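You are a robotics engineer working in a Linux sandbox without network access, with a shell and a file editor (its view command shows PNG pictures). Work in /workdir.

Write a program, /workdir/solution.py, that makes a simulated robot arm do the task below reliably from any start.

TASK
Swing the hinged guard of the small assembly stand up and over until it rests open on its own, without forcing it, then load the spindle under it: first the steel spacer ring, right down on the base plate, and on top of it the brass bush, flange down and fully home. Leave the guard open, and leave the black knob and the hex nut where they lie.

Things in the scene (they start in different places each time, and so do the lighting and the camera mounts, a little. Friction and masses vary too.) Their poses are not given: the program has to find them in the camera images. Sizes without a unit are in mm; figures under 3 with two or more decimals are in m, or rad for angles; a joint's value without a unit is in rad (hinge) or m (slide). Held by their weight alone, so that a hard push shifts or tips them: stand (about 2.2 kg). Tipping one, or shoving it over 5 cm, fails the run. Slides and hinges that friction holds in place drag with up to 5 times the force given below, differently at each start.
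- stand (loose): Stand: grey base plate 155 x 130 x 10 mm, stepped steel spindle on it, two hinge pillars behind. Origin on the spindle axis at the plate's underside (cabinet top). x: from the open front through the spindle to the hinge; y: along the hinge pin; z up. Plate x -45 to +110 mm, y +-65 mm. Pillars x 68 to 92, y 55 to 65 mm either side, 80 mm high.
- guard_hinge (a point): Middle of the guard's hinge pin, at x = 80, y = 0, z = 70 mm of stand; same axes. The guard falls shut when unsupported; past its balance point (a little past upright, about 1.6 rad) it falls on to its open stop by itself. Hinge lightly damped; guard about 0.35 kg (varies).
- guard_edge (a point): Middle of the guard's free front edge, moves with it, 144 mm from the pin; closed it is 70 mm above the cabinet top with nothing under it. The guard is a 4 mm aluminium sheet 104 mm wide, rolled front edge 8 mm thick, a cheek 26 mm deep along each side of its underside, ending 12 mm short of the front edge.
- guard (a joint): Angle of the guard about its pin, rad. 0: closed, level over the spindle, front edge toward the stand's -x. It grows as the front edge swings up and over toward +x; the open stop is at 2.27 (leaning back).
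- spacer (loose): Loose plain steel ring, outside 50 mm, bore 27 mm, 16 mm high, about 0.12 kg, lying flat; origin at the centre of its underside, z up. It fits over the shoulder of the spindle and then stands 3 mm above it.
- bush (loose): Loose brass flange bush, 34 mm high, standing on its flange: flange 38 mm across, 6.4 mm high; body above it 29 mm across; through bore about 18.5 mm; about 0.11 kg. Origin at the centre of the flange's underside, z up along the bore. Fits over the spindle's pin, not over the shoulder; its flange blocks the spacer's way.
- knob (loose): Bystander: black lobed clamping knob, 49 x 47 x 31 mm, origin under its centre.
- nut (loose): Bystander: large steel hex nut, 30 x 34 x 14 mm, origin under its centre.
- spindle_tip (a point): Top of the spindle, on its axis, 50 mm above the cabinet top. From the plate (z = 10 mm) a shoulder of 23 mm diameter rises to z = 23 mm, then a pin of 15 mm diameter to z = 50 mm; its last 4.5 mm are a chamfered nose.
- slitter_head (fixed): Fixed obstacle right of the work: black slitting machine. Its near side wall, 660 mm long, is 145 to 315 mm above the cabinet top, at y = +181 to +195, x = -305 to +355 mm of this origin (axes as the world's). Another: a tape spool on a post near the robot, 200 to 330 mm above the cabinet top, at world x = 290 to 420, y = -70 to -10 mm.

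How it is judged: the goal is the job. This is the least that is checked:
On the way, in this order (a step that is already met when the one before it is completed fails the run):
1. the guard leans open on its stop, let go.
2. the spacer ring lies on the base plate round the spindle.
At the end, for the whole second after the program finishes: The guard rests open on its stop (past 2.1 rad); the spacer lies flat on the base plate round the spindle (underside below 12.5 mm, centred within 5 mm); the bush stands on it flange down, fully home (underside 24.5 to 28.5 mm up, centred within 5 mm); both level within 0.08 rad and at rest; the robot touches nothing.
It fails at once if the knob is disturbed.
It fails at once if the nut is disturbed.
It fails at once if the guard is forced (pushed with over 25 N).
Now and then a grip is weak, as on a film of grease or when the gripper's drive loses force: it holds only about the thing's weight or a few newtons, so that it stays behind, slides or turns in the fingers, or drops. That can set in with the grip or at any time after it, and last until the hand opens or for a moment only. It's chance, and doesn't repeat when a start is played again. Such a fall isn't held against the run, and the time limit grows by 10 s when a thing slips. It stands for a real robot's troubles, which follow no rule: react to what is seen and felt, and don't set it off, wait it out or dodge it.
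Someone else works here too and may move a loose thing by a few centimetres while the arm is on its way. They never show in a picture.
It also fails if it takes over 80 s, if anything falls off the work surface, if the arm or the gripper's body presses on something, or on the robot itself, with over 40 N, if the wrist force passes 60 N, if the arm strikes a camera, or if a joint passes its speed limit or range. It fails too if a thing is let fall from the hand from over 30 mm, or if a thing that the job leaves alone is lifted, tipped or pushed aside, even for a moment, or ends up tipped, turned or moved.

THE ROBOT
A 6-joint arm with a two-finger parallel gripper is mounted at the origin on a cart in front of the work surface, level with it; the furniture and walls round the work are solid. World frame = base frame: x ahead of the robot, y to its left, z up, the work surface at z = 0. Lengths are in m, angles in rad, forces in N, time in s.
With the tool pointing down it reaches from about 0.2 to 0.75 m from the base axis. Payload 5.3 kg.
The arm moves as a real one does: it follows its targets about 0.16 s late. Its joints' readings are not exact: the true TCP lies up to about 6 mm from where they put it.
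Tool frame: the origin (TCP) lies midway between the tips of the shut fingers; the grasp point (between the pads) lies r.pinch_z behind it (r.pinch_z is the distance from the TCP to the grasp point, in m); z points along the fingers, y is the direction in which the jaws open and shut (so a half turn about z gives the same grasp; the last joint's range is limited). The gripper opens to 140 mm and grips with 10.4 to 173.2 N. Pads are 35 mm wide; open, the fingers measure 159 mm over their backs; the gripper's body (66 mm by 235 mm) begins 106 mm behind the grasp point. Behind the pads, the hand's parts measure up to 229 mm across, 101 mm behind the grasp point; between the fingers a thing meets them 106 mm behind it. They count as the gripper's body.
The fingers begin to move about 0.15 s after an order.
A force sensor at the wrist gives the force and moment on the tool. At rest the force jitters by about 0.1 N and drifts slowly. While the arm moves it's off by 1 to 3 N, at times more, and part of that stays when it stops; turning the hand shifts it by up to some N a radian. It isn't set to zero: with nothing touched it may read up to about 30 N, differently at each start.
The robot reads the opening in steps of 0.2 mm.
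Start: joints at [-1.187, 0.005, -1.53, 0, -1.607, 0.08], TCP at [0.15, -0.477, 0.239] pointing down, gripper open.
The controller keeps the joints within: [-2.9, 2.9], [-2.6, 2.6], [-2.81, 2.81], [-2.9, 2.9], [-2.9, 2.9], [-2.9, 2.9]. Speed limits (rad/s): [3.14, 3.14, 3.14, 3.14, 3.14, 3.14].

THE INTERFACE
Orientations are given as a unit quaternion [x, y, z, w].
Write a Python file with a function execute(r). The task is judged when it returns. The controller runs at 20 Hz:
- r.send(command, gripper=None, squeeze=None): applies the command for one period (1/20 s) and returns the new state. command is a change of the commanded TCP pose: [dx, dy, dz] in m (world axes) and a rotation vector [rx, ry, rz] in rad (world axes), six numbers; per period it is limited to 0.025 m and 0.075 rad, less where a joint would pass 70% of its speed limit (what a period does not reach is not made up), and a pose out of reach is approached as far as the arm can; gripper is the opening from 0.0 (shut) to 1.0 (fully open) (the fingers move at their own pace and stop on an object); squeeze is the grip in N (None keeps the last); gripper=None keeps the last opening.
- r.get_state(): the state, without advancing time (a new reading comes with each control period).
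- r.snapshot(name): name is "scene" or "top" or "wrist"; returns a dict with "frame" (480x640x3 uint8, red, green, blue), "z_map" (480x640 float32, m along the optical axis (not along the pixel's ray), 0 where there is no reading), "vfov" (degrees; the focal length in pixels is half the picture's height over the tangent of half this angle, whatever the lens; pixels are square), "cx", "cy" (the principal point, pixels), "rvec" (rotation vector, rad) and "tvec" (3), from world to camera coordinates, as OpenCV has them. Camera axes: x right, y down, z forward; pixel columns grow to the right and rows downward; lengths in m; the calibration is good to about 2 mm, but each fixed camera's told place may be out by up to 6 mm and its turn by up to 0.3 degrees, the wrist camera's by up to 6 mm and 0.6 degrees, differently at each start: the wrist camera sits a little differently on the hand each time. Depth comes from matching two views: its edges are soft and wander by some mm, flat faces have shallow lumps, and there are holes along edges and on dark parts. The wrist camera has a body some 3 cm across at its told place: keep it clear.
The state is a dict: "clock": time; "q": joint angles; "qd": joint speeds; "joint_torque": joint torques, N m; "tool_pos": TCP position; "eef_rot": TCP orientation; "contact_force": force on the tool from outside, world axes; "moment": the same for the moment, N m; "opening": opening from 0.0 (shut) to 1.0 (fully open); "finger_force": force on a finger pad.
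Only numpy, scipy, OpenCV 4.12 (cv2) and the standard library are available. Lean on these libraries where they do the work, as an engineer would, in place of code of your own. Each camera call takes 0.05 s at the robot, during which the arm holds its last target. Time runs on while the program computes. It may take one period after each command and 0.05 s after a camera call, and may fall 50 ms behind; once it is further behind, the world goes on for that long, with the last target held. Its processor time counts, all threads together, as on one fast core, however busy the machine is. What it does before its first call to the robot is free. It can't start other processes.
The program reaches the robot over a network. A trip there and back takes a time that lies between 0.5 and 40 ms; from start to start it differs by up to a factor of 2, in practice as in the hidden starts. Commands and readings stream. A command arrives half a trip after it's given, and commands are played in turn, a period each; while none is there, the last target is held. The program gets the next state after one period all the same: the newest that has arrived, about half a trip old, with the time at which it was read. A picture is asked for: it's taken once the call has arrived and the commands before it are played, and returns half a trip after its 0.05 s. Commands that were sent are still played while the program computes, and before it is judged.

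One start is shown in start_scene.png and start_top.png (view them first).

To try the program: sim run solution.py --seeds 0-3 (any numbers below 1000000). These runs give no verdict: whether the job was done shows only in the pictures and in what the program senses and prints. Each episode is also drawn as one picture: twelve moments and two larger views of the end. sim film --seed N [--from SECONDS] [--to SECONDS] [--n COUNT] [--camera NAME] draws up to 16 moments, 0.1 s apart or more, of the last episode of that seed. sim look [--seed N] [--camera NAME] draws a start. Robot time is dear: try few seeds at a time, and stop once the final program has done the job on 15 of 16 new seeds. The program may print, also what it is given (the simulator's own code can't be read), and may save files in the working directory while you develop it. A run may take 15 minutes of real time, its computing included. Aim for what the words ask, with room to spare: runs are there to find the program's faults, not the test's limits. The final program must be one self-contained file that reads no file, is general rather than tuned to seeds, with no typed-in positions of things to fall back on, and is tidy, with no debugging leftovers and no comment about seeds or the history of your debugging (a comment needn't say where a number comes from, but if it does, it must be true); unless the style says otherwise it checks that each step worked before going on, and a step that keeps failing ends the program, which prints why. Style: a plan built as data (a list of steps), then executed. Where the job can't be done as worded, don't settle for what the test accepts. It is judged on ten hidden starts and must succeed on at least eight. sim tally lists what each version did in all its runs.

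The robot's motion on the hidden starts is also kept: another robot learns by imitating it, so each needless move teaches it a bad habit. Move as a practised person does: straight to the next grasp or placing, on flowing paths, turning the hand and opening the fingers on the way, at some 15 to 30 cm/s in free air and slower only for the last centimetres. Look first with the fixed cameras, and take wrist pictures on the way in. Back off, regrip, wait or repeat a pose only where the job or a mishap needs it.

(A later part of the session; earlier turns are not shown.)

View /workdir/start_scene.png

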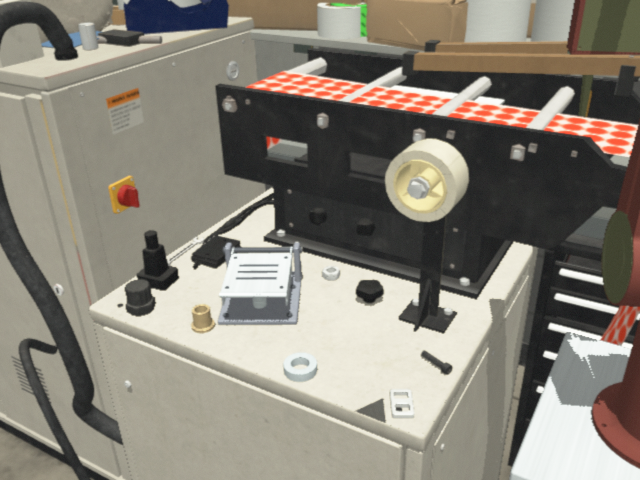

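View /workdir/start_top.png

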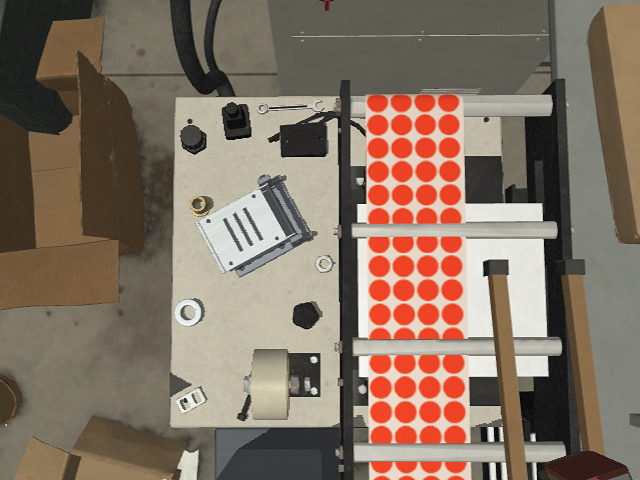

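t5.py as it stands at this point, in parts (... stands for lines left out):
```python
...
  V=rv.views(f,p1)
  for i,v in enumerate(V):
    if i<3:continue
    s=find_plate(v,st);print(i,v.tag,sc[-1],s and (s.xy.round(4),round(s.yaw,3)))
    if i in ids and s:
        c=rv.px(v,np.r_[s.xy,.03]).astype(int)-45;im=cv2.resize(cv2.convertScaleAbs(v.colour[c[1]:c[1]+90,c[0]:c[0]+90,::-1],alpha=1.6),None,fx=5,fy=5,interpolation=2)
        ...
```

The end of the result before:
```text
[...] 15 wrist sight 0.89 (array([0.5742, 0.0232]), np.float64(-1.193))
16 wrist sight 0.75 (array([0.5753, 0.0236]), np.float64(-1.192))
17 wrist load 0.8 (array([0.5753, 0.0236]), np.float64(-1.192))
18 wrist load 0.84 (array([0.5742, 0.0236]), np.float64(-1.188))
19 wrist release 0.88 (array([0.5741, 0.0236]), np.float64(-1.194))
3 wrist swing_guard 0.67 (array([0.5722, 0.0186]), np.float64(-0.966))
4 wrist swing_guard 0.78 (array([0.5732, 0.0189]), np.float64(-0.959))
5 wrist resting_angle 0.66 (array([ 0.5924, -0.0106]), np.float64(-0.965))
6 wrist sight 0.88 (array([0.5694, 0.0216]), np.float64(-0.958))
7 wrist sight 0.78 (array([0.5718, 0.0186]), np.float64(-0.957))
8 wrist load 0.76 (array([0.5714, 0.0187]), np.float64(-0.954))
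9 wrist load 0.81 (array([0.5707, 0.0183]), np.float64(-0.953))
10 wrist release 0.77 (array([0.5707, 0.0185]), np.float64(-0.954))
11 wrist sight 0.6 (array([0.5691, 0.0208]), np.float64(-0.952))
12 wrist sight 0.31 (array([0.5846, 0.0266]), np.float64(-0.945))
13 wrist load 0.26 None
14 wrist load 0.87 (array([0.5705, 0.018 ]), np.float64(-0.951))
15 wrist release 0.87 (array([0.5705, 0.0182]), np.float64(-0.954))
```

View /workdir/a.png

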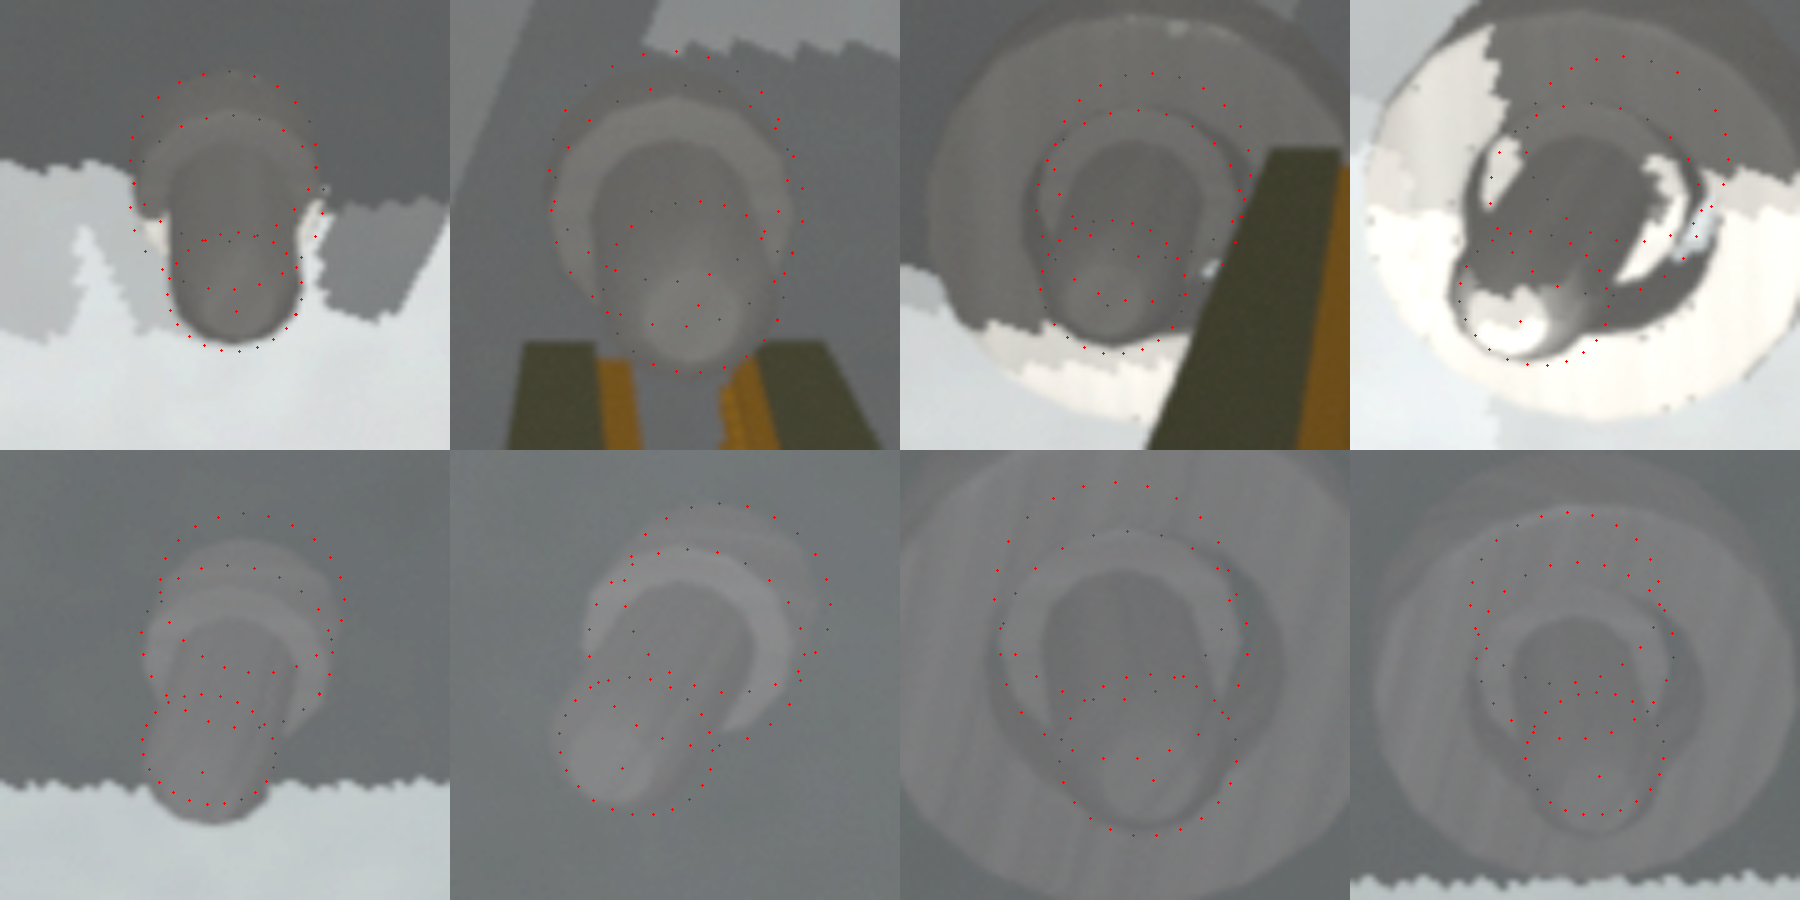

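```bash
cd /workdir; python3 - <<'E'
s=open('p1.py').read()
a=s.index('def fit_edges');b=s.index('def unhidden')
s=s[:a]+'''def any_edge(profiles):
    change = np.linalg.norm(profiles[:, 2:] - profiles[:, :-2], axis=2)
    return change / (cv2.dilate(change, np.ones((1, 15), np.uint8)) + 1.5)


def grey_to_cream(profiles):
    """Edges from the grey plate out to the cream cabinet top; shadows hardly change the hue."""
    warmth = (profiles[..., 0] - profiles[..., 2]) / (profiles[..., 0] + profiles[..., 2] + 10)
    change = cv2.blur(np.maximum(warmth[:, 2:] - warmth[:, :-2], 0), (3, 1))
    return any_edge(profiles) * change / (change.max(1, keepdims=True) + 0.006)


def fit_edges(view, points, normals, leverage, spans, edges=any_edge):
    """Slide a model's outline on to the colour edges of the picture.

    leverage[i, k] is how far parameter k moves outline point i along its normal. Returns the
    parameters, within about their spans, that fit best, and each point's support (0 to 1).
    """
    pitch, count = 0.0002, 30
    offsets = np.arange(-count - 1, count + 2) * pitch
    lines = points[:, None] + offsets[None, :, None] * normals[:, None]
    profiles = view.sample(view.colour, lines, cv2.INTER_LINEAR)[0].astype(np.float32)
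    strength = edges(cv2.GaussianBlur(profiles, (7, 1), 1.2))
    strength[~(view.surface(points[None])[0, :, 2] < points[:, 2] + 0.012)] = 0  # hidden or unseen
    rows = np.arange(len(points))
    best, spans = np.zeros(len(spans)), np.array(spans, float)
    for steps in (13, 7, 7):
        grid = np.meshgrid(*[np.linspace(-s, s, steps) for s in spans])
        trials = best + np.stack(grid, -1).reshape(-1, len(spans))
        columns = np.clip(np.rint(trials @ leverage.T / pitch).astype(int) + count, 0, 2 * count)
        support = strength[rows, columns]
        winner = support.sum(1).argmax()
        best = trials[winner]
        spans *= 2 / (steps - 1)
    return best, support[winner]


'''+s[s.index('def guard_shape'):]
a=s.index('    outline = [(PLATE_X[0], y, z');b=s.index('def part_shape')
s=s[:a]+'''    front_face_seen = ((view.eye[:2] - xy) @ turn(yaw))[0] < PLATE_X[0]
    outline = [(PLATE_X[0], y, 0 if front_face_seen else PLATE_TOP, -1, 0) for y in np.linspace(-0.06, 0.06, 50)]
    outline += [(x, side * PLATE_HALF_WIDTH, PLATE_TOP, 0, side)
                for x in np.linspace(PLATE_X[0] + 0.005, 0.05, 36) for side in (-1, 1)]
    outline = np.array(outline)
    arms, normals = outline[:, :2] @ turn(yaw).T, outline[:, 3:] @ turn(yaw).T
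    leverage = np.c_[normals, arms[:, 0] * normals[:, 1] - arms[:, 1] * normals[:, 0]]
    fix, support = fit_edges(view, np.c_[xy + arms, outline[:, 2]], np.c_[normals, np.zeros(len(normals))],
                             leverage, (0.004, 0.003, 0.03), grey_to_cream)
    front = outline[:, 3] != 0
    SUP.append((round(support[front].sum(),1),round(support[~front].sum(),1)))
    if support[front].sum() < 6 or support[~front].sum() < 3:
        return None
    return Stand(xy + fix[:2], yaw + fix[2])

SUP=[]
'''+s[b:]
s=s.replace('''        keep = unhidden(view, points)
        top[:2] += fit_edges(view, points[keep], normals[keep], normals[keep, :2], (0.003, 0.003))''','''        top[:2] += fit_edges(view, points, normals, normals[:, :2], (0.003, 0.003))[0]''')
s=s.replace("np.ones((40, 1)), (0.002,))[0]","np.ones((40, 1)), (0.002,))[0][0]")
open('p1.py','w').write(s)
E
sed -i 's/print(i,v.tag,sc\[-1\],/print(i,v.tag,sc[-1],p1.SUP[-1],/' t5.py; python3 t5.py
```

View /workdir/a.png

```text
3 wrist swing_guard 0.66 (np.float32(22.3), np.float32(18.1)) (array([5.84e-01, 2.00e-04]), np.float64(-1.201))
4 wrist swing_guard 0.78 (np.float32(20.1), np.float32(17.3)) (array([ 5.853e-01, -1.000e-04]), np.float64(-1.197))
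5 wrist resting_angle 0.65 (np.float32(0.0), np.float32(22.1)) None
6 wrist resting_angle 0.87 (np.float32(25.2), np.float32(24.4)) (array([ 0.5833, -0.0007]), np.float64(-1.193))
7 wrist draw_stand_forward 0.88 (np.float32(32.1), np.float32(22.3)) (array([ 0.5813, -0.001 ]), np.float64(-1.192))
8 wrist draw_stand_forward 0.9 (np.float32(29.4), np.float32(24.4)) (array([0.5741, 0.0238]), np.float64(-1.191))
9 wrist resting_angle 0.87 (np.float32(31.6), np.float32(23.7)) (array([0.5755, 0.0228]), np.float64(-1.193))
10 wrist sight 0.8 (np.float32(17.2), np.float32(23.2)) (array([0.5756, 0.0228]), np.float64(-1.191))
11 wrist sight 0.39 (np.float32(9.3), np.float32(10.2)) (array([0.5752, 0.0226]), np.float64(-1.194))
12 wrist load 0.27 (np.float32(9.3), np.float32(10.2)) None
13 wrist load 0.83 (np.float32(33.1), np.float32(19.5)) (array([0.5744, 0.0233]), np.float64(-1.19))
14 wrist release 0.78 (np.float32(27.4), np.float32(15.4)) (array([0.5743, 0.0235]), np.float64(-1.19))
15 wrist sight 0.89 (np.float32(32.0), np.float32(22.2)) (array([0.5739, 0.023 ]), np.float64(-1.193))
16 wrist sight 0.75 (np.float32(27.6), np.float32(26.5)) (array([0.5756, 0.0232]), np.float64(-1.194))
17 wrist load 0.8 (np.float32(27.8), np.float32(27.4)) (array([0.5755, 0.0232]), np.float64(-1.192))
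18 wrist load 0.84 (np.float32(31.0), np.float32(24.1)) (array([0.5746, 0.0235]), np.float64(-1.192))
19 wrist release 0.88 (np.float32(26.9), np.float32(24.1)) (array([0.5743, 0.0236]), np.float64(-1.191))
3 wrist swing_guard 0.67 (np.float32(22.7), np.float32(24.1)) (array([0.5726, 0.0186]), np.float64(-0.966))
4 wrist swing_guard 0.78 (np.float32(20.2), np.float32(18.3)) (array([0.5734, 0.0189]), np.float64(-0.968))
5 wrist resting_angle 0.66 (np.float32(0.0), np.float32(22.9)) None
6 wrist sight 0.88 (np.float32(31.4), np.float32(23.7)) (array([0.5714, 0.0179]), np.float64(-0.958))
7 wrist sight 0.78 (np.float32(32.5), np.float32(35.6)) (array([0.5719, 0.0185]), np.float64(-0.956))
8 wrist load 0.76 (np.float32(31.2), np.float32(24.6)) (array([0.5716, 0.0186]), np.float64(-0.956))
9 wrist load 0.81 (np.float32(31.3), np.float32(23.1)) (array([0.571 , 0.0184]), np.float64(-0.956))
10 wrist release 0.77 (np.float32(33.0), np.float32(15.5)) (array([0.5709, 0.0183]), np.float64(-0.956))
11 wrist sight 0.6 (np.float32(30.6), np.float32(13.3)) (array([0.5713, 0.0178]), np.float64(-0.956))
12 wrist sight 0.31 (np.float32(16.4), np.float32(6.6)) (array([0.5846, 0.0264]), np.float64(-0.95))
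13 wrist load 0.26 (np.float32(16.4), np.float32(6.6)) None
14 wrist load 0.87 (np.float32(31.9), np.float32(23.2)) (array([0.571 , 0.0181]), np.float64(-0.956))
15 wrist release 0.87 (np.float32(30.6), np.float32(23.1)) (array([0.5709, 0.0183]), np.float64(-0.955))
```

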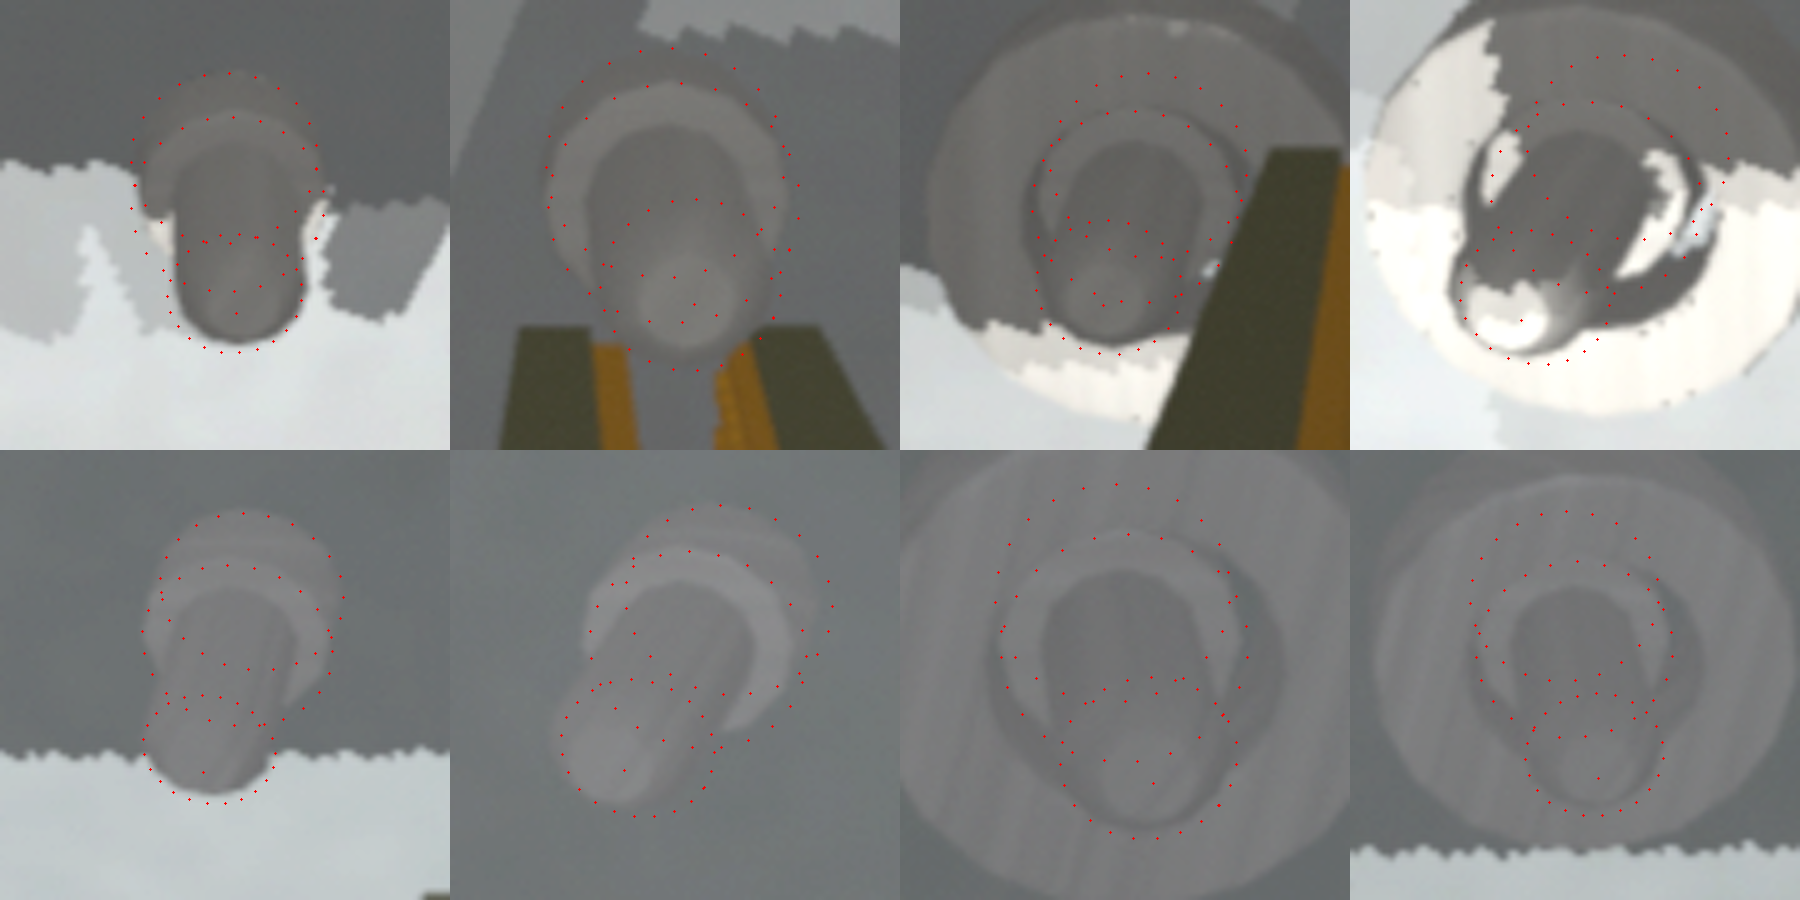

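```bash
cd /workdir; python3 - <<'E'
s=open('p1.py').read()
s=s.replace("    SUP.append((round(support[front].sum(),1),round(support[~front].sum(),1)))\n","").replace("\nSUP=[]\n","\n\n")
s=s.replace("    if score < 0.3:\n        return None\n    front_face","    if score < 0.5:\n        return None\n    front_face")
s=s.replace("from scipy.spatial.transform","from scipy.optimize import least_squares\nfrom scipy.spatial.transform")
s=s.replace('''entry")
SPACER''','''entry")
FLANGE_HEIGHT = 0.0064
SPACER''')
s=s.replace('''SPINDLE_TOP = 0.050''','''SPINDLE_TOP, SHOULDER_RADIUS = 0.050, 0.0115''')
s=s.replace('''BODY_HALF_SIZE, BODY_START = (0.033, 0.118), 0.110''','''BODY_HALF_SIZE, BODY_START, BODY_END = (0.033, 0.118), 0.110, 0.330''')
s=s.replace('''"base axis score")''','''"base axis")''')
a=s.index('def find_part');b=s.index('    angles = np.linspace(0, 2 * np.pi, 60')
s=s[:a]+'''def find_part(view, part, near, reach):
    """Exact pose of an upright part in a wrist picture; `near` is its expected underside."""
    underside = near[2]
    score, xy, _ = match_face(view, underside + part.height, 0.012, near[:2], reach, 0.0015,
                              part.radius + 0.01, part_shape(part))
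    if score < 0.45:
        return None
'''+s[b:]
s=s.replace('''    return Sighting(top - part.height * axis, axis, score)
''','''    return Sighting(top - part.height * axis, axis)


def surface_distance(points, part, middle, axis):
    """Signed distance of points from the surface of a part."""
    height = (points - middle) @ axis
    radius = np.linalg.norm(points - middle - np.outer(height, axis), axis=1)
    height = height + part.height / 2

    def tube(outside, top):
        gaps = np.array([np.maximum(part.bore - radius, radius - outside), np.maximum(-height, height - top)])
        return np.linalg.norm(np.maximum(gaps, 0), axis=0) + np.minimum(gaps.max(0), 0)

    return np.minimum(tube(part.radius, part.height), tube(part.foot, FLANGE_HEIGHT))


def fit_solid(view, part, points):
    """Fit a part, lying any way up, to depth points; returns the misfit (0 is perfect) and pose."""
    starts = [(0, 0), (np.pi, 0)] + [(lean, a) for lean in (0.6, 1.7) for a in np.arange(8) * np.pi / 4]
    angles = np.linspace(0, 2 * np.pi, 24, endpoint=False)
    wall = np.array([(np.cos(a), np.sin(a), 0) for a in angles]) * (part.radius + part.bore) / 2
    wall = np.vstack([wall + (0, 0, z * part.height) for z in (-0.4, 0, 0.4)])
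    fits = []
    for lean, bearing in starts:
        start = Rotation.from_euler("ZY", (bearing, lean))

        def frame(p):
            return start.as_matrix() @ cv2.Rodrigues(np.array([p[3], p[4], 0]) * 50)[0]

        fit = least_squares(lambda p: surface_distance(points, part, p[:3], frame(p)[:, 2]),
                            np.r_[points.mean(0) - (0, 0, 0.007), 0, 0],
                            loss="soft_l1", f_scale=0.001, max_nfev=15)
        middle, axes = fit.x[:3], frame(fit.x)
        solid = middle + wall @ axes.T
        seen_through = np.mean(view.surface(solid[None])[0, :, 2] < solid[:, 2] - 0.004)
        misfit = np.mean(np.minimum(np.abs(fit.fun) / 0.004, 1)) + seen_through
        axis = -axes[:, 2] if part is SPACER and axes[2, 2] < 0 else axes[:, 2]
        fits.append((misfit, Sighting(middle - axis * part.height / 2, axis)))
    return min(fits, key=lambda fit: fit[0])


def find_fallen(view, part, stand, near):
    """Pose of a part that may lie anywhere in a wrist picture, any way up; None if unseen."""
    points = view.cloud(3)
    x, y = ((points[:, :2] - stand.xy) @ turn(stand.yaw)).T
    on_plate = (x > PLATE_X[0] - 0.003) & (np.abs(y) < PLATE_HALF_WIDTH + 0.003)
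    proud = (points[:, 2] > 0.004 + PLATE_TOP * on_plate) & (points[:, 2] < 0.085) & ~(on_plate & (x > 0.06))
    if part is SPACER:
        proud &= np.hypot(x, y) > SHOULDER_RADIUS + 0.001
    points = points[proud & (np.abs(points[:, :2] - near).max(1) < 0.25)]
    if not len(points):
        return None
    points = points[is_brass(view.sample(view.colour, points[None], cv2.INTER_LINEAR)[0][0]) == (part is BUSH)]
    cells = tuple(((points[:, :2] - near + 0.25) / 0.003).astype(int).T)
    occupied = np.zeros((168, 168), np.uint8)
    occupied[cells] = 1
    labels = cv2.connectedComponents(occupied)[1][cells]
    blobs = [points[labels == label] for label in np.unique(labels)]
    blobs = [blob for blob in blobs if len(blob) > 60 and 0.02 < np.ptp(blob[:, :2], axis=0).max() < 0.09]
    for blob in sorted(blobs, key=lambda blob: np.linalg.norm(blob[:, :2].mean(0) - near))[:3]:
        misfit, seen = fit_solid(view, part, blob[::max(1, len(blob) // 250)])
        if misfit < 0.4:
            return seen
    return None
''')
s=s.replace('''def plane_normal(plane):''','''def lean_of(axis):
    return np.arccos(np.clip(axis[2], -1, 1))


def distance_to_box(points, centre, half_size):
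    return np.linalg.norm(np.maximum(np.abs(points - centre) - half_size, 0), axis=1)


def plane_normal(plane):''')
s=s.replace('''def wrap(angle):
    return (angle + np.pi) % (2 * np.pi) - np.pi
''','''def wrap(angle):
    return (angle + np.pi) % (2 * np.pi) - np.pi
''')
s=s.replace('''def in_world(stand, x, y, z):
    return np.r_[stand.xy + turn(stand.yaw) @ (x, y), z]''','''def in_world(stand, local):
    """World coordinates of one or many points given in the stand's frame."""
    local = np.array(local, float)
    local[..., :2] = stand.xy + local[..., :2] @ turn(stand.yaw).T
    return local''')
s=s.replace('''class StepFailed(Exception):
    """A step did not have its intended effect."""
''','''class StepFailed(Exception):
    """A step did not have its intended effect."""


class Contact(StepFailed):
    """The hand met something; it has stopped."""


class Slipped(StepFailed):
    """A part moved in the fingers or left them."""
''')
s=s.rstrip()+'\n'
s+='''

# ---------------------------------------------------------------- motion

PERIOD = 0.05
FAST, CAREFUL, CREEP = 0.28, 0.10, 0.02  # m/s
ACCELERATION, BRAKING = 1.3, 0.65  # m/s^2
POSE_SCALE = np.array([1, 1, 1, 0.21, 0.21])  # a radian of turn counts as this much travel
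LONGEST_STEP = 0.024  # the controller cuts longer commands short
BUMP_FORCE, TOUCH_FORCE = 14.0, 4.0


def orientation(pose):
    """Tool axes of a pose. A positive tilt leans the hand's body to the wrist camera's side."""
    return Rotation.from_euler("ZYX", [pose[3], pose[4], np.pi])


def extent(scaled):
    return max(np.linalg.norm(scaled[:3]), np.linalg.norm(scaled[3:]))


class Arm:
    """Streams smooth moves to the robot and takes calibrated wrist pictures."""

    def __init__(self, robot):
        self.robot = robot
        self.state = robot.get_state()
        self.sent_position = np.array(self.state["tool_pos"])
        self.sent_turn = Rotation.from_quat(self.state["eef_rot"])
        axes = self.sent_turn.as_matrix()
        self.pose = np.r_[self.sent_position, np.arctan2(axes[1, 0], axes[0, 0]), 0.0]
        self.velocity = np.zeros(5)
        self.floor = 0.0  # height of the cabinet top according to the joint readings
        self.gripper, self.squeeze = None, None
        self.watch = None  # called after each period of a move; may raise
        self.tare()
        view = View(robot.snapshot("wrist"))
        self.mount = axes.T @ view.axes, axes.T @ (view.eye - self.sent_position)
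        self.mount_error = None  # measured in the first picture, for which the fingers must be shut

    @property
    def position(self):
        return self.state["tool_pos"] - np.array([0, 0, self.floor])

    @property
    def force(self):
        return self.state["contact_force"] - self.force_zero

    @property
    def gap(self):
        return self.state["opening"] * STROKE

    def at_height(self, z):
        return np.r_[self.pose[:2], z, self.pose[3:]]

    def tare(self):
        self.force_zero = np.array(self.state["contact_force"])

    def set_gap(self, gap, squeeze=None):
        self.gripper, self.squeeze = gap / STROKE, squeeze

    def tick(self, limit=None):
        step, rotation = self.pose[:3] + (0, 0, self.floor) - self.sent_position, orientation(self.pose)
        step *= LONGEST_STEP / max(np.linalg.norm(step), LONGEST_STEP)
        command = np.r_[step, (rotation * self.sent_turn.inv()).as_rotvec()]
        self.state = self.robot.send(command, self.gripper, self.squeeze)
        self.sent_position, self.sent_turn = self.sent_position + step, rotation
        if limit and np.linalg.norm(self.force) > limit:
            self.pose[:3], self.velocity[:] = self.position, 0
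            raise Contact("the hand met something with %.0f N" % np.linalg.norm(self.force))

    def hold(self, periods, limit=None):
        self.velocity[:] = 0
        for _ in range(periods):
            self.tick(limit)

    def settle(self, tolerance, axes=slice(0, 3), limit=None):
        """Let the lagging arm catch up with its target."""
        for _ in range(8):
            if np.linalg.norm((self.position - self.pose[:3])[axes]) < tolerance:
                return
            self.hold(1, limit)

    def move(self, goal, speed=FAST, blend=0.0, arrive=0.0, limit=BUMP_FORCE):
        """Head for a pose; with a blend, return that far from it, moving at the arrival speed."""
        while True:
            gap = (goal - self.pose) * POSE_SCALE
            distance = extent(gap)
            if distance <= max(blend, 5e-5):
                return
            ramp = np.sqrt(arrive ** 2 + 2 * BRAKING * (distance - blend) + (BRAKING * PERIOD / 2) ** 2)
            pace = min(speed, max(ramp - BRAKING * PERIOD / 2, CREEP), distance / PERIOD)
            change = gap / distance * pace - self.velocity
            self.velocity += change * min(1.0, ACCELERATION * PERIOD / max(extent(change), 1e-9))
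            self.pose = self.pose + self.velocity * PERIOD / POSE_SCALE
            self.tick(limit)
            if speed > CAREFUL:  # the sensor's offset wanders as the hand travels and turns
                self.force_zero += 0.1 * self.force
            if self.watch:
                self.watch()

    def touch_down(self, goal, speed=CREEP):
        """Lower the hand until it feels a touch or reaches the goal."""
        try:
            self.move(goal, speed, limit=TOUCH_FORCE)
            self.settle(0.0005, slice(2, 3), TOUCH_FORCE)
        except Contact:
            pass

    def grip(self, force):
        """Shut the fingers; returns once they have stopped."""
        self.set_gap(0, force)
        for period in range(24):
            before = self.gap
            self.hold(1)
            if abs(before - self.gap) < 0.0005 and (self.state["finger_force"] > force / 2 or period > 8):
                return

    def let_go(self, gap):
        """Open the fingers; returns once they have left what they held."""
        free = min(self.gap + 0.003, gap - 0.002)
        self.set_gap(gap)
        for _ in range(24):
            if self.gap > free:
                break
            self.hold(1)
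        self.tare()

    def look(self):
        """A wrist picture; its tcp and tool_axes say where the hand was when it was taken."""
        view = View(self.robot.snapshot("wrist"))
        tool_axes = view.axes @ self.mount[0].T
        tcp = view.eye - tool_axes @ self.mount[1]
        if self.mount_error is None:
            self.mount_error = fingertip_offset(view, tcp, tool_axes)
        view.eye = view.eye - tool_axes @ self.mount_error
        floor = view.level(tcp)
        self.pose[2] += self.floor - floor
        self.floor = floor
        view.tcp, view.tool_axes = tcp - (0, 0, floor), tool_axes
        return view


# ---------------------------------------------------------------- the job

WORK_AREA = np.array([0.55, 0.0]), 0.30  # centre and half size of the patch that is searched
TRANSIT_HEIGHT = 0.46  # clears the slitter and the tape spool
HOOK_TILT, HOOK_RADIUS = np.radians(50), 0.127  # hand tilt; fingertips' distance from the pin
HOOK_SIDE = 0.012  # off the guard's middle, away from the tape spool and the slitter
PUSH_ANGLES = 1.78, 1.95  # how far the guard is led: at least, and when the wall permits
ON_STOP = GUARD_STOP - 0.04
STAND_SHIFT_LIMIT = 0.042
GRIP_FORCE = 30.0
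FINGER_PLAY = 0.010  # each side of a part, before gripping
CARRY_HEIGHT = SPINDLE_TOP + 0.014  # of a part's underside
UPRIGHT = 0.10  # a part that leans less than this stands on its underside
MOST_TILT = np.radians(60)


def open_gap(part):
    return 2 * (part.radius + FINGER_PLAY)


class Job:
    """What is known of the scene, and the steps that change it."""

    def __init__(self, robot):
        self.robot, self.arm = robot, Arm(robot)
        self.stand = self.wall = self.clutter = None
        self.stand_shift = 0.0
        self.places = {}  # part: centre of its underside, where it was last seen standing
        self.free_spot = None  # where the part in work came from
        self.in_hand = None  # the held part's underside, in tool axes

    # The scene

    def survey(self):
        view = View(self.robot.snapshot("top"))
        view.level(np.r_[WORK_AREA[0], 0])
        self.stand = find_shut_stand(view, *WORK_AREA)
        if self.stand is None:
            raise StepFailed("the stand is not in the top picture")
        points = view.cloud(3)
        points = points[(points[:, 2] > 0.015) & (np.abs(points[:, :2] - WORK_AREA[0]).max(1) < 0.35)]
        local = (points[:, :2] - self.stand.xy) @ turn(self.stand.yaw)
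        points = points[distance_to_box(local, (0.02, 0), (0.09, PLATE_HALF_WIDTH)) > 0.012]
        for part in (SPACER, BUSH):
            xy = spot_part(view, part, *WORK_AREA)
            if xy is None:
                raise StepFailed("the %s is not in the top picture" % part.name)
            self.places[part] = np.r_[xy, 0.0]
            points = points[np.linalg.norm(points[:, :2] - xy, axis=1) > part.foot + 0.012]
        tall = points[points[:, 2] > 0.28][::3]
        self.clutter = np.vstack([points] + [tall - (0, 0, drop) for drop in (0.05, 0.10, 0.15)])
        self.wall = find_wall(View(self.robot.snapshot("scene")), self.stand)

    def update_stand(self, view, required=True):
        stand = find_plate(view, self.stand)
        if stand is None and required:
            raise StepFailed("the stand is not in the wrist picture")
        self.stand = stand or self.stand

    @property
    def facing(self):
        """Hand yaw with the jaws along the hinge and the wrist camera on the stand's open side."""
        return self.stand.yaw % (2 * np.pi) - np.pi

    def over_stand(self, x, z, tilt=0.0, y=0.0):
        return np.r_[in_world(self.stand, (x, y, z)), self.facing, tilt]

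    def roomiest(self, part, poses):
        """The first of these hand poses round a part that has ample room, else the best of them."""
        across = np.linspace(-1, 1, 14)
        stand = [(0, 0, z) for z in (0.02, 0.03, 0.04, SPINDLE_TOP)]
        stand += [(x - r * np.cos(GUARD_STOP), y, HINGE_Z + r * np.sin(GUARD_STOP))
                  for x in (HINGE_X - 0.034, HINGE_X) for r in np.linspace(0, GUARD_LENGTH, 10)
                  for y in across * PLATE_HALF_WIDTH]
        if poses[0][2] < PLATE_TOP + 0.002:
            stand += [(x, y, PLATE_TOP) for x in np.linspace(*PLATE_X, 17) for y in across * PLATE_HALF_WIDTH]
        others = [place + (other.foot * np.cos(a), other.foot * np.sin(a), other.height)
                  for other, place in self.places.items() if other is not part for a in across * np.pi]
        points = np.vstack([self.clutter, in_world(self.stand, stand), others])
        points = points[np.linalg.norm(points[:, :2] - poses[0][:2], axis=1) < 0.22]
        finger_size = FINGER_HALF_WIDTH, (FINGER_PLAY + FINGER_THICKNESS) / 2, BODY_START / 2
        boxes = [((0, side * (part.radius + finger_size[1]), -BODY_START / 2), finger_size) for side in (-1, 1)]
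        boxes += [((0, 0, -(BODY_START + BODY_END) / 2), (*BODY_HALF_SIZE, (BODY_END - BODY_START) / 2)),
                  (self.arm.mount[1], (0.025, 0.025, 0.025))]

        def room(pose):
            local = (points - pose[:3]) @ orientation(pose).as_matrix()
            return min(distance_to_box(local, *box).min() for box in boxes)

        rooms = []
        for pose in poses:
            rooms.append(room(pose))
            if rooms[-1] > 0.009:
                break
        return poses[int(np.argmax(rooms))], max(rooms)

    def roomy_yaw(self, part, underside, degrees):
        poses = [np.r_[underside + (0, 0, part.grip), self.facing + np.radians(d), 0] for d in degrees]
        return self.roomiest(part, poses)[0][3]

    # The guard

    def hook(self, x, z, tilt=HOOK_TILT):
        """Hand pose that puts the upper corner of the shut fingertips at (x, z) of the stand."""
        return self.over_stand(x - FINGER_HALF_WIDTH * np.cos(tilt), z - FINGER_HALF_WIDTH * np.sin(tilt),
                               tilt, HOOK_SIDE)

    def on_arc(self, angle):
        return self.hook(HINGE_X - HOOK_RADIUS * np.cos(angle), HINGE_Z + HOOK_RADIUS * np.sin(angle))

    def angle_at_wall(self):
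        """Guard angle at which a corner of its edge reaches the slitter's wall."""
        room = self.stand.xy[1] - self.wall - GUARD_HALF_WIDTH * abs(np.cos(self.stand.yaw))
        reach = room / max(-np.sin(self.stand.yaw), 0.1) - HINGE_X - 0.004
        return np.arccos(np.clip(-reach / GUARD_LENGTH, -1, 1))

    def reach_stand(self):
        arm = self.arm
        arm.move(arm.at_height(TRANSIT_HEIGHT), blend=0.06, arrive=FAST)
        arm.set_gap(0, GRIP_FORCE)
        arm.move(self.hook(-0.12, TRANSIT_HEIGHT - 0.09, 0.2), blend=0.10, arrive=FAST)

    def swing_guard(self):
        """Slide the shut fingers under the guard's edge and lead it past its balance point."""
        arm = self.arm
        start = np.radians(-11)

        def short_of_edge(distance):
            pose = self.on_arc(start)
            pose[:3] -= distance * orientation(pose).apply((0, 0, 1))
            return pose

        arm.move(self.hook(-0.11, 0.11), blend=0.08, arrive=FAST)
        self.update_stand(arm.look(), required=False)
        arm.move(short_of_edge(0.06), blend=0.015, arrive=CAREFUL)
        self.update_stand(arm.look())
        arm.move(short_of_edge(0.04), CAREFUL, blend=0.008, arrive=CAREFUL)
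        arm.move(self.on_arc(start), CAREFUL, blend=0.003, arrive=0.04, limit=10)
        arm.move(self.on_arc(0.12), 0.06, blend=0.008, arrive=0.06)
        self.lead_guard(0.2, np.clip(self.angle_at_wall(), *PUSH_ANGLES))

    def lead_guard(self, start, end):
        for angle in np.arange(start, end, 0.08):
            self.arm.move(self.on_arc(angle), 0.17, blend=0.012, arrive=0.17)
        self.arm.move(self.on_arc(end), 0.17, blend=0.001, limit=10)

    def resting_angle(self):
        """Draw back from the guard and see where it comes to rest."""
        arm = self.arm
        viewpoint = self.hook(0.01, 0.17, 0.55)
        arm.move(viewpoint, 0.2, blend=0.02, arrive=0.12)
        previous = -np.inf
        for _ in range(12):
            angle = guard_angle(arm.look(), self.stand)
            if angle is None:
                raise StepFailed("the guard is not in the wrist picture")
            if angle > ON_STOP or abs(angle - previous) < 0.012:
                break
            previous = angle
            arm.move(viewpoint, CAREFUL)
            arm.hold(2)
        return angle

    def draw_stand_forward(self, distance):
        """Catch the spindle's pin from behind, between nearly shut fingers, and slide the stand."""
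        arm = self.arm
        touching, height = FINGER_HALF_WIDTH + 0.006, 0.034
        arm.set_gap(0.008)
        arm.move(self.over_stand(touching + 0.007, 0.08), blend=0.03, arrive=0.15)
        self.update_stand(arm.look())
        arm.move(self.over_stand(touching + 0.007, 0.06), 0.15, blend=0.01, arrive=CAREFUL)
        arm.move(self.over_stand(touching + 0.007, height), CAREFUL, blend=0.003, arrive=0.03, limit=10)
        arm.move(self.over_stand(touching, height), 0.03, blend=0.002, arrive=0.03, limit=35)
        before = self.stand  # a slight sideways pull keeps the plate's rear off the nut beside it
        self.stand = Stand(in_world(before, (-distance, 0.1 * distance, 0))[:2], before.yaw)
        self.stand_shift += distance
        arm.move(self.over_stand(touching - 0.002, height), 0.04, limit=35)
        arm.settle(0.004, slice(0, 2))
        arm.move(self.over_stand(touching + 0.008, height + 0.004), CAREFUL, blend=0.002, arrive=0.05, limit=35)
        arm.move(self.over_stand(touching + 0.008, 0.075), 0.15, blend=0.01, arrive=0.15, limit=35)
        arm.set_gap(0)
        arm.tare()
        self.update_stand(arm.look())
        self.stand_shift += np.linalg.norm(self.stand.xy - before.xy) - distance

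    def rest_guard_on_stop(self):
        """Check that the guard fell on to its stop; make room if the slitter is in its way."""
        for _ in range(4):
            angle = self.resting_angle()
            if angle > ON_STOP:
                return
            if angle < 1.5:
                raise StepFailed("the guard fell shut")
            if angle < self.angle_at_wall() - 0.06:
                self.arm.move(self.on_arc(angle - 0.2), blend=0.01, arrive=CAREFUL)
                self.lead_guard(angle - 0.1, min(angle + 0.15, self.angle_at_wall()))
                continue
            needed = GUARD_LENGTH * (np.cos(angle) - np.cos(GUARD_STOP)) + 0.004
            allowed = STAND_SHIFT_LIMIT - self.stand_shift
            if allowed < 0.003:
                print("The stand may be slid no further: the guard leans on the slitter, at %.2f rad." % angle)
                return
            print("The slitter stops the guard at %.2f rad: sliding the stand forward." % angle)
            self.draw_stand_forward(min(needed, allowed))
        raise StepFailed("the guard does not reach its stop")

    def recover_guard(self):
        """Back away from the guard and see how it stands."""
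        arm = self.arm
        back = arm.pose.copy()
        back[:3] -= 0.04 * orientation(back).apply((0, 0, 1))
        arm.move(back, CAREFUL, blend=0.01, arrive=CAREFUL, limit=None)
        arm.tare()
        arm.set_gap(0)
        arm.move(self.hook(-0.10, 0.20, 0.5), 0.2)
        view = arm.look()
        self.update_stand(view)
        return Job.rest_guard_on_stop if (guard_angle(view, self.stand) or 0) > 1.5 else Job.swing_guard

    # The parts

    def pick(self, part):
        arm = self.arm
        turns = (0, -10, 10, -20, 20, -30, 30, -45, -60, -75, -90, -110, -130)

        def above(height):
            return np.r_[self.places[part] + (0, 0, height), yaw, 0]

        def sight():
            """Look again, as someone may have moved the part; returns by how much."""
            seen = find_part(arm.look(), part, self.places[part], 0.06)
            if seen is None or abs(seen.base[2] - self.places[part][2]) > 0.004:
                return None
            moved = np.linalg.norm(seen.base[:2] - self.places[part][:2])
            self.places[part][:2] = seen.base[:2]
            return moved

        yaw = self.roomy_yaw(part, self.places[part], turns)
        hover = max(part.height + 0.025, 0.055)
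        arm.set_gap(open_gap(part))
        arm.move(above(hover + 0.015), blend=0.05, arrive=0.2)
        sight()
        for _ in range(3):
            yaw = self.roomy_yaw(part, self.places[part], turns)
            arm.move(above(hover), blend=0.006, arrive=0.06)
            moved = sight()
            if moved is None:
                arm.move(above(hover))
                arm.settle(0.002)
            elif moved < 0.008:
                break
        else:
            raise StepFailed("the %s is not where it was" % part.name)
        if self.free_spot is None:
            self.free_spot = self.places[part].copy()
        arm.move(above(part.height + 0.008), 0.15, blend=0.006, arrive=CAREFUL)
        arm.move(above(part.grip), CAREFUL, limit=9)
        arm.settle(0.006, limit=9)
        self.take_hold(part)
        self.in_hand = np.array([0, 0, part.grip])

    def take_hold(self, part):
        self.arm.grip(GRIP_FORCE)
        self.arm.tare()
        if abs(self.arm.gap - 2 * part.radius) > 0.004:
            raise Slipped("the fingers closed to %.0f mm on the %s" % (1000 * self.arm.gap, part.name))
        self.feel_held(part)

    def feel_held(self, part):
        if self.arm.gap < 2 * part.radius - 0.004:
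            raise Slipped("the %s left the fingers" % part.name)
        if self.arm.state["finger_force"] < GRIP_FORCE / 4:
            raise Slipped("the grip on the %s is weak" % part.name)

    def see_held(self, view, part):
        """Measure how the part sits in the fingers."""
        expected = view.tcp + view.tool_axes @ self.in_hand
        seen = find_part(view, part, expected, 0.008)
        if seen is None or lean_of(seen.axis) > 0.07 or abs(seen.base[2] - view.tcp[2] + part.grip) > 0.006:
            raise Slipped("the %s moved in the fingers" % part.name)
        top = seen.base + part.height * seen.axis
        self.in_hand = (top - view.tcp) @ view.tool_axes + (0, 0, part.height)

    def over_spindle(self, underside, yaw):
        pose = np.r_[self.stand.xy, underside, yaw, 0]
        pose[:3] -= orientation(pose).apply(self.in_hand)
        return pose

    def carry(self, part):
        """Bring the held part over the spindle, measuring both on the way."""
        arm = self.arm
        yaw = self.roomy_yaw(part, np.r_[self.stand.xy, part.seat], (0, 10, -10, 20, -20, 30))
        arm.watch = lambda: self.feel_held(part)
        hover = self.over_spindle(CARRY_HEIGHT, yaw)
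        way = arm.pose[:2] - hover[:2]
        if np.linalg.norm(way) > 0.095:
            arm.move(arm.at_height(arm.pose[2] + 0.035), 0.15, blend=0.015, arrive=0.15)
            arm.move(np.r_[hover[:2] + 0.05 * way / np.linalg.norm(way), hover[2] + 0.004, hover[3:]],
                     0.2, blend=0.015, arrive=0.18)
        else:
            arm.move(arm.at_height(hover[2] + 0.004), 0.15, blend=0.005, arrive=0.05, limit=25)
        view = arm.look()
        self.see_held(view, part)
        self.update_stand(view, required=False)
        for _ in range(3):
            aim = self.stand.xy
            arm.move(self.over_spindle(CARRY_HEIGHT, yaw), 0.2, blend=0.003, arrive=0.03)
            view = arm.look()
            self.see_held(view, part)
            self.update_stand(view)
            if np.linalg.norm(self.stand.xy - aim) < 0.006:
                break
        arm.move(self.over_spindle(SPINDLE_TOP + 0.004, yaw), CAREFUL)
        arm.settle(0.0007 if part is BUSH else 0.003, slice(0, 2), BUMP_FORCE)
        self.feel_held(part)
        arm.watch = None

    def lower(self, part):
        """Lower the part down the spindle until it is home, slowly where the fit is close."""
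        arm, yaw = self.arm, self.arm.pose[3]
        arm.tare()
        arm.move(self.over_spindle(part.entry + 0.004, yaw), 0.08, blend=0.001, arrive=0.03, limit=9)
        arm.move(self.over_spindle(part.entry - 0.007, yaw), 0.03, blend=0.001, arrive=0.03, limit=9)
        arm.move(self.over_spindle(part.seat + 0.004, yaw), 0.05, blend=0.001, arrive=CREEP, limit=9)
        arm.touch_down(self.over_spindle(part.seat - 0.0006, yaw))
        short = arm.position[2] - self.in_hand[2] - part.seat
        if short > 0.008:
            raise StepFailed("the %s stuck %.0f mm short of home" % (part.name, 1000 * short))

    def release(self, part):
        """Let go, rise, and check on the way up that the part is home."""
        arm = self.arm
        arm.let_go(open_gap(part))
        self.in_hand = None
        arm.move(arm.at_height(part.seat + part.height + 0.06), blend=0.015, arrive=0.15)
        if not self.is_home(arm.look(), part):
            raise StepFailed("the %s is not home" % part.name)

    def is_home(self, view, part):
        self.update_stand(view)
        seat = np.r_[self.stand.xy, part.seat]
        seen = find_part(view, part, seat, 0.008)
        if (seen is None or abs(seen.base[2] - part.seat) > 0.0018 or lean_of(seen.axis) > 0.07
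                or np.linalg.norm(seen.base[:2] - seat[:2]) > 0.004):
            return False
        self.places[part], self.free_spot = seen.base, None
        return True

    def withdraw(self):
        self.arm.move(self.arm.at_height(0.125))
        angle = guard_angle(View(self.robot.snapshot("top")), self.stand)
        if angle is not None and angle < 1.8:
            raise StepFailed("the guard has not stayed open")

    # Mishaps with the parts

    def recover_part(self, part, failure):
        """Get the part back to where a step can take it on; returns that step, None if it is home."""
        arm = self.arm
        if arm.gripper == 0 and arm.gap > 0.008:
            if self.in_hand is not None and not isinstance(failure, Slipped):
                return Job.carry
            self.put_down(part)
        self.in_hand = None
        for _ in range(3):
            seen = self.search(part)
            if seen is None:
                return None
            if lean_of(seen.axis) < UPRIGHT:
                self.places[part] = seen.base * (1, 1, seen.base[2] > 0.003)
                return Job.pick
            self.stand_up(part, seen)
        raise StepFailed("the %s does not stand up" % part.name)

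    def put_down(self, part):
        """Set a badly held part down, on the cabinet top unless it has hardly been lifted."""
        arm, spot = self.arm, self.places[part]
        if np.linalg.norm(arm.position[:2] - spot[:2]) > 0.02 and self.free_spot is not None:
            spot = self.free_spot
            if np.linalg.norm(arm.position[:2] - self.stand.xy) < 0.06:
                arm.move(arm.at_height(CARRY_HEIGHT + 0.03), 0.15, blend=0.01, arrive=CAREFUL, limit=25)
        if arm.position[2] > spot[2] + part.grip + 0.003:
            height = min(arm.pose[2], spot[2] + 0.045)
            arm.move(np.r_[spot[:2], height, arm.pose[3], 0], 0.2, blend=0.003, arrive=0.03, limit=25)
            arm.tare()
            arm.touch_down(arm.at_height(spot[2] + part.grip), 0.035)
        arm.let_go(2 * (part.foot + FINGER_PLAY))

    def search(self, part):
        """Look for a part from where the hand is, then from higher up; None if it is home."""
        arm = self.arm
        lost_at = arm.position[:2]
        arm.let_go(max(arm.gap, open_gap(part)))
        arm.move(arm.at_height(max(arm.pose[2], 0.10)), 0.2, blend=0.02, arrive=CAREFUL, limit=25)
        arm.tare()
        viewpoints = [np.r_[lost_at, 0.11, self.facing, 0], self.over_stand(0.02, 0.17),
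                      self.over_stand(-0.08, 0.22, y=0.06), self.over_stand(-0.08, 0.22, y=-0.04)]
        for viewpoint in viewpoints:
            arm.move(viewpoint)
            previous = None
            for _ in range(6):  # until the part has stopped rolling
                view = arm.look()
                self.update_stand(view, required=False)
                seen = find_fallen(view, part, self.stand, lost_at)
                if seen is None:
                    break
                if lean_of(seen.axis) < 2 * UPRIGHT:
                    seen = find_part(view, part, seen.base, 0.008) or seen
                if np.linalg.norm(seen.base - (*self.stand.xy, part.seat)) < 0.005 and self.is_home(view, part):
                    return None
                if lean_of(seen.axis) < UPRIGHT or (previous and np.linalg.norm(seen.base - previous.base) < 0.003):
                    return seen
                previous = seen
        raise StepFailed("the %s is not to be found" % part.name)

    def stand_up(self, part, seen):
        """Grip a leaning or lying part across its axis, right it and set it on the free spot."""
        arm, lean = self.arm, lean_of(seen.axis)
        if lean > 2.2:
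            raise StepFailed("the %s has landed upside down" % part.name)
        reach, depth = (0.027, 0.008) if part is BUSH else (part.height / 2, 0.004)
        tilt = min(lean, 0.25)
        swing = min(lean, tilt + MOST_TILT)
        bearing = np.arctan2(seen.axis[1], seen.axis[0])
        grips = [np.r_[seen.base + reach * seen.axis, wrap(bearing + half_turn), side * tilt]
                 for half_turn, side in ((0, 1), (np.pi, -1))]
        grips = sorted((g for g in grips if -2.5 < g[3] < 2.8), key=lambda g: abs(g[3] - arm.pose[3]))
        for grip in grips:
            grip[:3] += depth * orientation(grip).apply((0, 0, 1))
        grip, room = self.roomiest(part, grips)
        if room == 0:
            raise StepFailed("there is no room to grip the %s where it lies" % part.name)
        clear = max(grip[2] + 0.04, CARRY_HEIGHT + 0.03)
        arm.set_gap(2 * (part.foot + 0.007))
        arm.move(np.r_[grip[:2], clear, grip[3:]], blend=0.004, arrive=0.05)
        arm.move(grip, 0.08, limit=9)
        arm.settle(0.003, limit=9)
        self.take_hold(part)
        arm.watch = lambda: self.feel_held(part)
        near_spindle = np.linalg.norm(grip[:2] - self.stand.xy) < 0.09
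        arm.move(arm.at_height(clear if near_spindle else 0.06), 0.15, blend=0.01, arrive=CAREFUL, limit=25)

        # The hand's body leans away from the stand; the part tips upright once it is let go.
        end_tilt = np.sign(grip[4]) * (tilt - swing)
        end_yaw = self.facing if end_tilt > -0.3 else self.facing - np.pi
        end = np.r_[0, 0, 0, end_yaw, end_tilt]
        change = orientation(end) * orientation(grip).inv()
        base, left = change.apply(seen.base - grip[:3]), lean - swing
        end[:3] = self.free_spot + (0, 0, part.foot * np.sin(left)) - base
        arm.move(np.r_[end[:2], max(arm.pose[2], end[2] + 0.03), end[3:]], 0.25, blend=0.015, arrive=CAREFUL)
        arm.move(end + (0, 0, 0.008, 0, 0), CAREFUL, blend=0.001, arrive=CREEP)
        arm.watch = None
        arm.tare()
        arm.touch_down(end - (0, 0, 0.003, 0, 0))
        arm.let_go(2 * (part.foot + 0.014))
        arm.hold(5)


# ---------------------------------------------------------------- the plan

# recover is called when a step of the stage fails, and returns the step to go on from.
Stage = namedtuple("Stage", "name steps arguments recover")
LOADING = [Job.pick, Job.carry, Job.lower, Job.release]
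PLAN = [
    Stage("survey the scene", [Job.survey], (), lambda job, failure: Job.survey),
    Stage("reach the stand", [Job.reach_stand], (), None),
    Stage("open the guard", [Job.swing_guard, Job.rest_guard_on_stop], (), Job.recover_guard),
    Stage("load the spacer", LOADING, (SPACER,), Job.recover_part),
    Stage("load the bush", LOADING, (BUSH,), Job.recover_part),
    Stage("withdraw", [Job.withdraw], (), None),
]
MOST_FAILURES = 5  # per stage


def run_stage(job, stage):
    """Run a stage's steps in turn, recovering from failures; returns whether it got done."""
    step, failure, failures = stage.steps[0], None, 0
    while step:
        try:
            if failure:
                step, failure = stage.recover(job, *stage.arguments, failure), None
            else:
                step(job, *stage.arguments)
                step = dict(zip(stage.steps, stage.steps[1:])).get(step)
        except StepFailed as error:
            failure, failures = error, failures + 1
            job.arm.watch = None
            print("%s: %s." % (stage.name, error))
            if stage.recover is None or failures == MOST_FAILURES:
                return False
    return True


def execute(r):
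    job = Job(r)
    for stage in PLAN:
        if not run_stage(job, stage):
            job.arm.hold(2)
            print("Stopped: could not %s." % stage.name)
            return
    print("Done: the guard is open, the spacer and the bush are home.")
'''
s=s.replace("def recover_guard(self):","def recover_guard(self, failure):")
open('solution.py','w').write(s)
d=open('dev.py').read()
d=d.replace("'find_wall'):","'find_wall','find_fallen','fit_solid'):").replace("print('  %.2f #%d'%(r.get_state()['clock'],len(pics)-1),name,o if not isinstance(o,tuple) else [np.round(x,4).tolist() for x in o])","print('  %.2f #%d'%(r.get_state()['clock'],len(pics)-1),name,fmt(o))")
d=d.replace("if VERBOSE:","if VERBOSE or name in('find_fallen','fit_solid','guard_angle') or o is None:")
d=d.replace("            st=r.send(c,g,q)","            g=meddle(r,J,g)\n            st=r.send(c,g,q)")
d=d.replace("VERBOSE=True","""VERBOSE=False
def fmt(o):return [fmt(x) for x in o] if isinstance(o,tuple) else o if o is None else np.round(o,4).tolist()
def meddle(r,J,g):return g
""").replace("    fn='d/r_%d","    print('final',fmt(J[0].stand),[fmt(p-np.r_[J[0].stand.xy,0]) for p in J[0].places.values()])\n    fn='d/r_%d")
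open('dev.py','w').write(d)
E
cat solution.py dev.py > ex.py; sim run ex.py --seeds 1,2,4,5
```

```text
seed 1: ran (25.37 s, 0.07 s of it while the program computed)
  peaks (forces smoothed over 0.04 s; joint_speed as a share of its limit): {'wrist_N': 5.11, 'joint_speed': 0.42}
  printed:
      8.23 #5 guard_angle 2.2036
      8.63 #6 guard_angle 2.2102
    The slitter stops the guard at 2.21 rad: sliding the stand forward.
      11.54 #9 guard_angle 2.2858
      20.91 #17 find_plate None
      24.07 #20 guard_angle 2.1919
    Done: the guard is open, the spacer and the bush are home.
    final [[0.6114, 0.0101], -0.8453] [[0.0006, 0.0001, 0.01], [0.0015, -0.0004, 0.0257]]
    saved d/r_14402.pk t=24.1
seed 2: ran (24.48 s, 0.06 s of it while the program computed)
  peaks (forces smoothed over 0.04 s; joint_speed as a share of its limit): {'wrist_N': 6.04, 'joint_speed': 0.38}; upsets: ['stand was moved 19 mm at 4.4 s']
  printed:
      8.28 #5 guard_angle 2.0935
      8.68 #6 guard_angle 2.0955
    The slitter stops the guard at 2.10 rad: sliding the stand forward.
      11.89 #9 guard_angle 2.2867
      23.18 #20 guard_angle 2.2836
    Done: the guard is open, the spacer and the bush are home.
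    final [[0.5832, 0.0232], -1.1206] [[-0.0001, -0.0022, 0.0097], [0.0009, -0.0001, 0.0256]]
    saved d/r_3386.pk t=23.2
seed 4: ran (20.99 s, 0.15 s of it while the program computed)
  peaks (forces smoothed over 0.04 s; joint_speed as a share of its limit): {'wrist_N': 4.25, 'joint_speed': 0.27}
  printed:
      8.23 #5 guard_angle 2.2588
      11.19 #8 find_plate None
      19.61 #16 guard_angle 2.2529
    Done: the guard is open, the spacer and the bush are home.
    final [[0.5741, 0.0113], -0.8739] [[0.0, 0.0007, 0.01], [0.0011, 0.0005, 0.0258]]
    saved d/r_117264.pk t=19.7
seed 5: ran (30.02 s, 0.06 s of it while the program computed)
  peaks (forces smoothed over 0.04 s; joint_speed as a share of its limit): {'wrist_N': 29.13, 'joint_speed': 0.41}
  printed:
      8.03 #5 guard_angle 2.0126
      8.43 #6 guard_angle 2.0154
    The slitter stops the guard at 2.02 rad: sliding the stand forward.
      11.88 #9 guard_angle None
    open the guard: the guard is not in the wrist picture.
      12.98 #10 guard_angle None
      17.14 #13 guard_angle 2.2531
    load the spacer: the hand met something with 46 N.
      20.40 #16 find_plate None
      28.73 #24 guard_angle 2.2396
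    Done: the guard is open, the spacer and the bush are home.
    final [[0.5702, 0.0224], -1.0165] [[0.0003, -0.0009, 0.0101], [0.0014, 0.0003, 0.026]]
    saved d/r_22954.pk t=28.7
seed 1 drawn, picture: /workdir/pics/film_21_1.png
seed 2 drawn, picture: /workdir/pics/film_21_2.png
seed 4 drawn, picture: /workdir/pics/film_21_4.png
seed 5 drawn, picture: /workdir/pics/film_21_5.png
4 run
```

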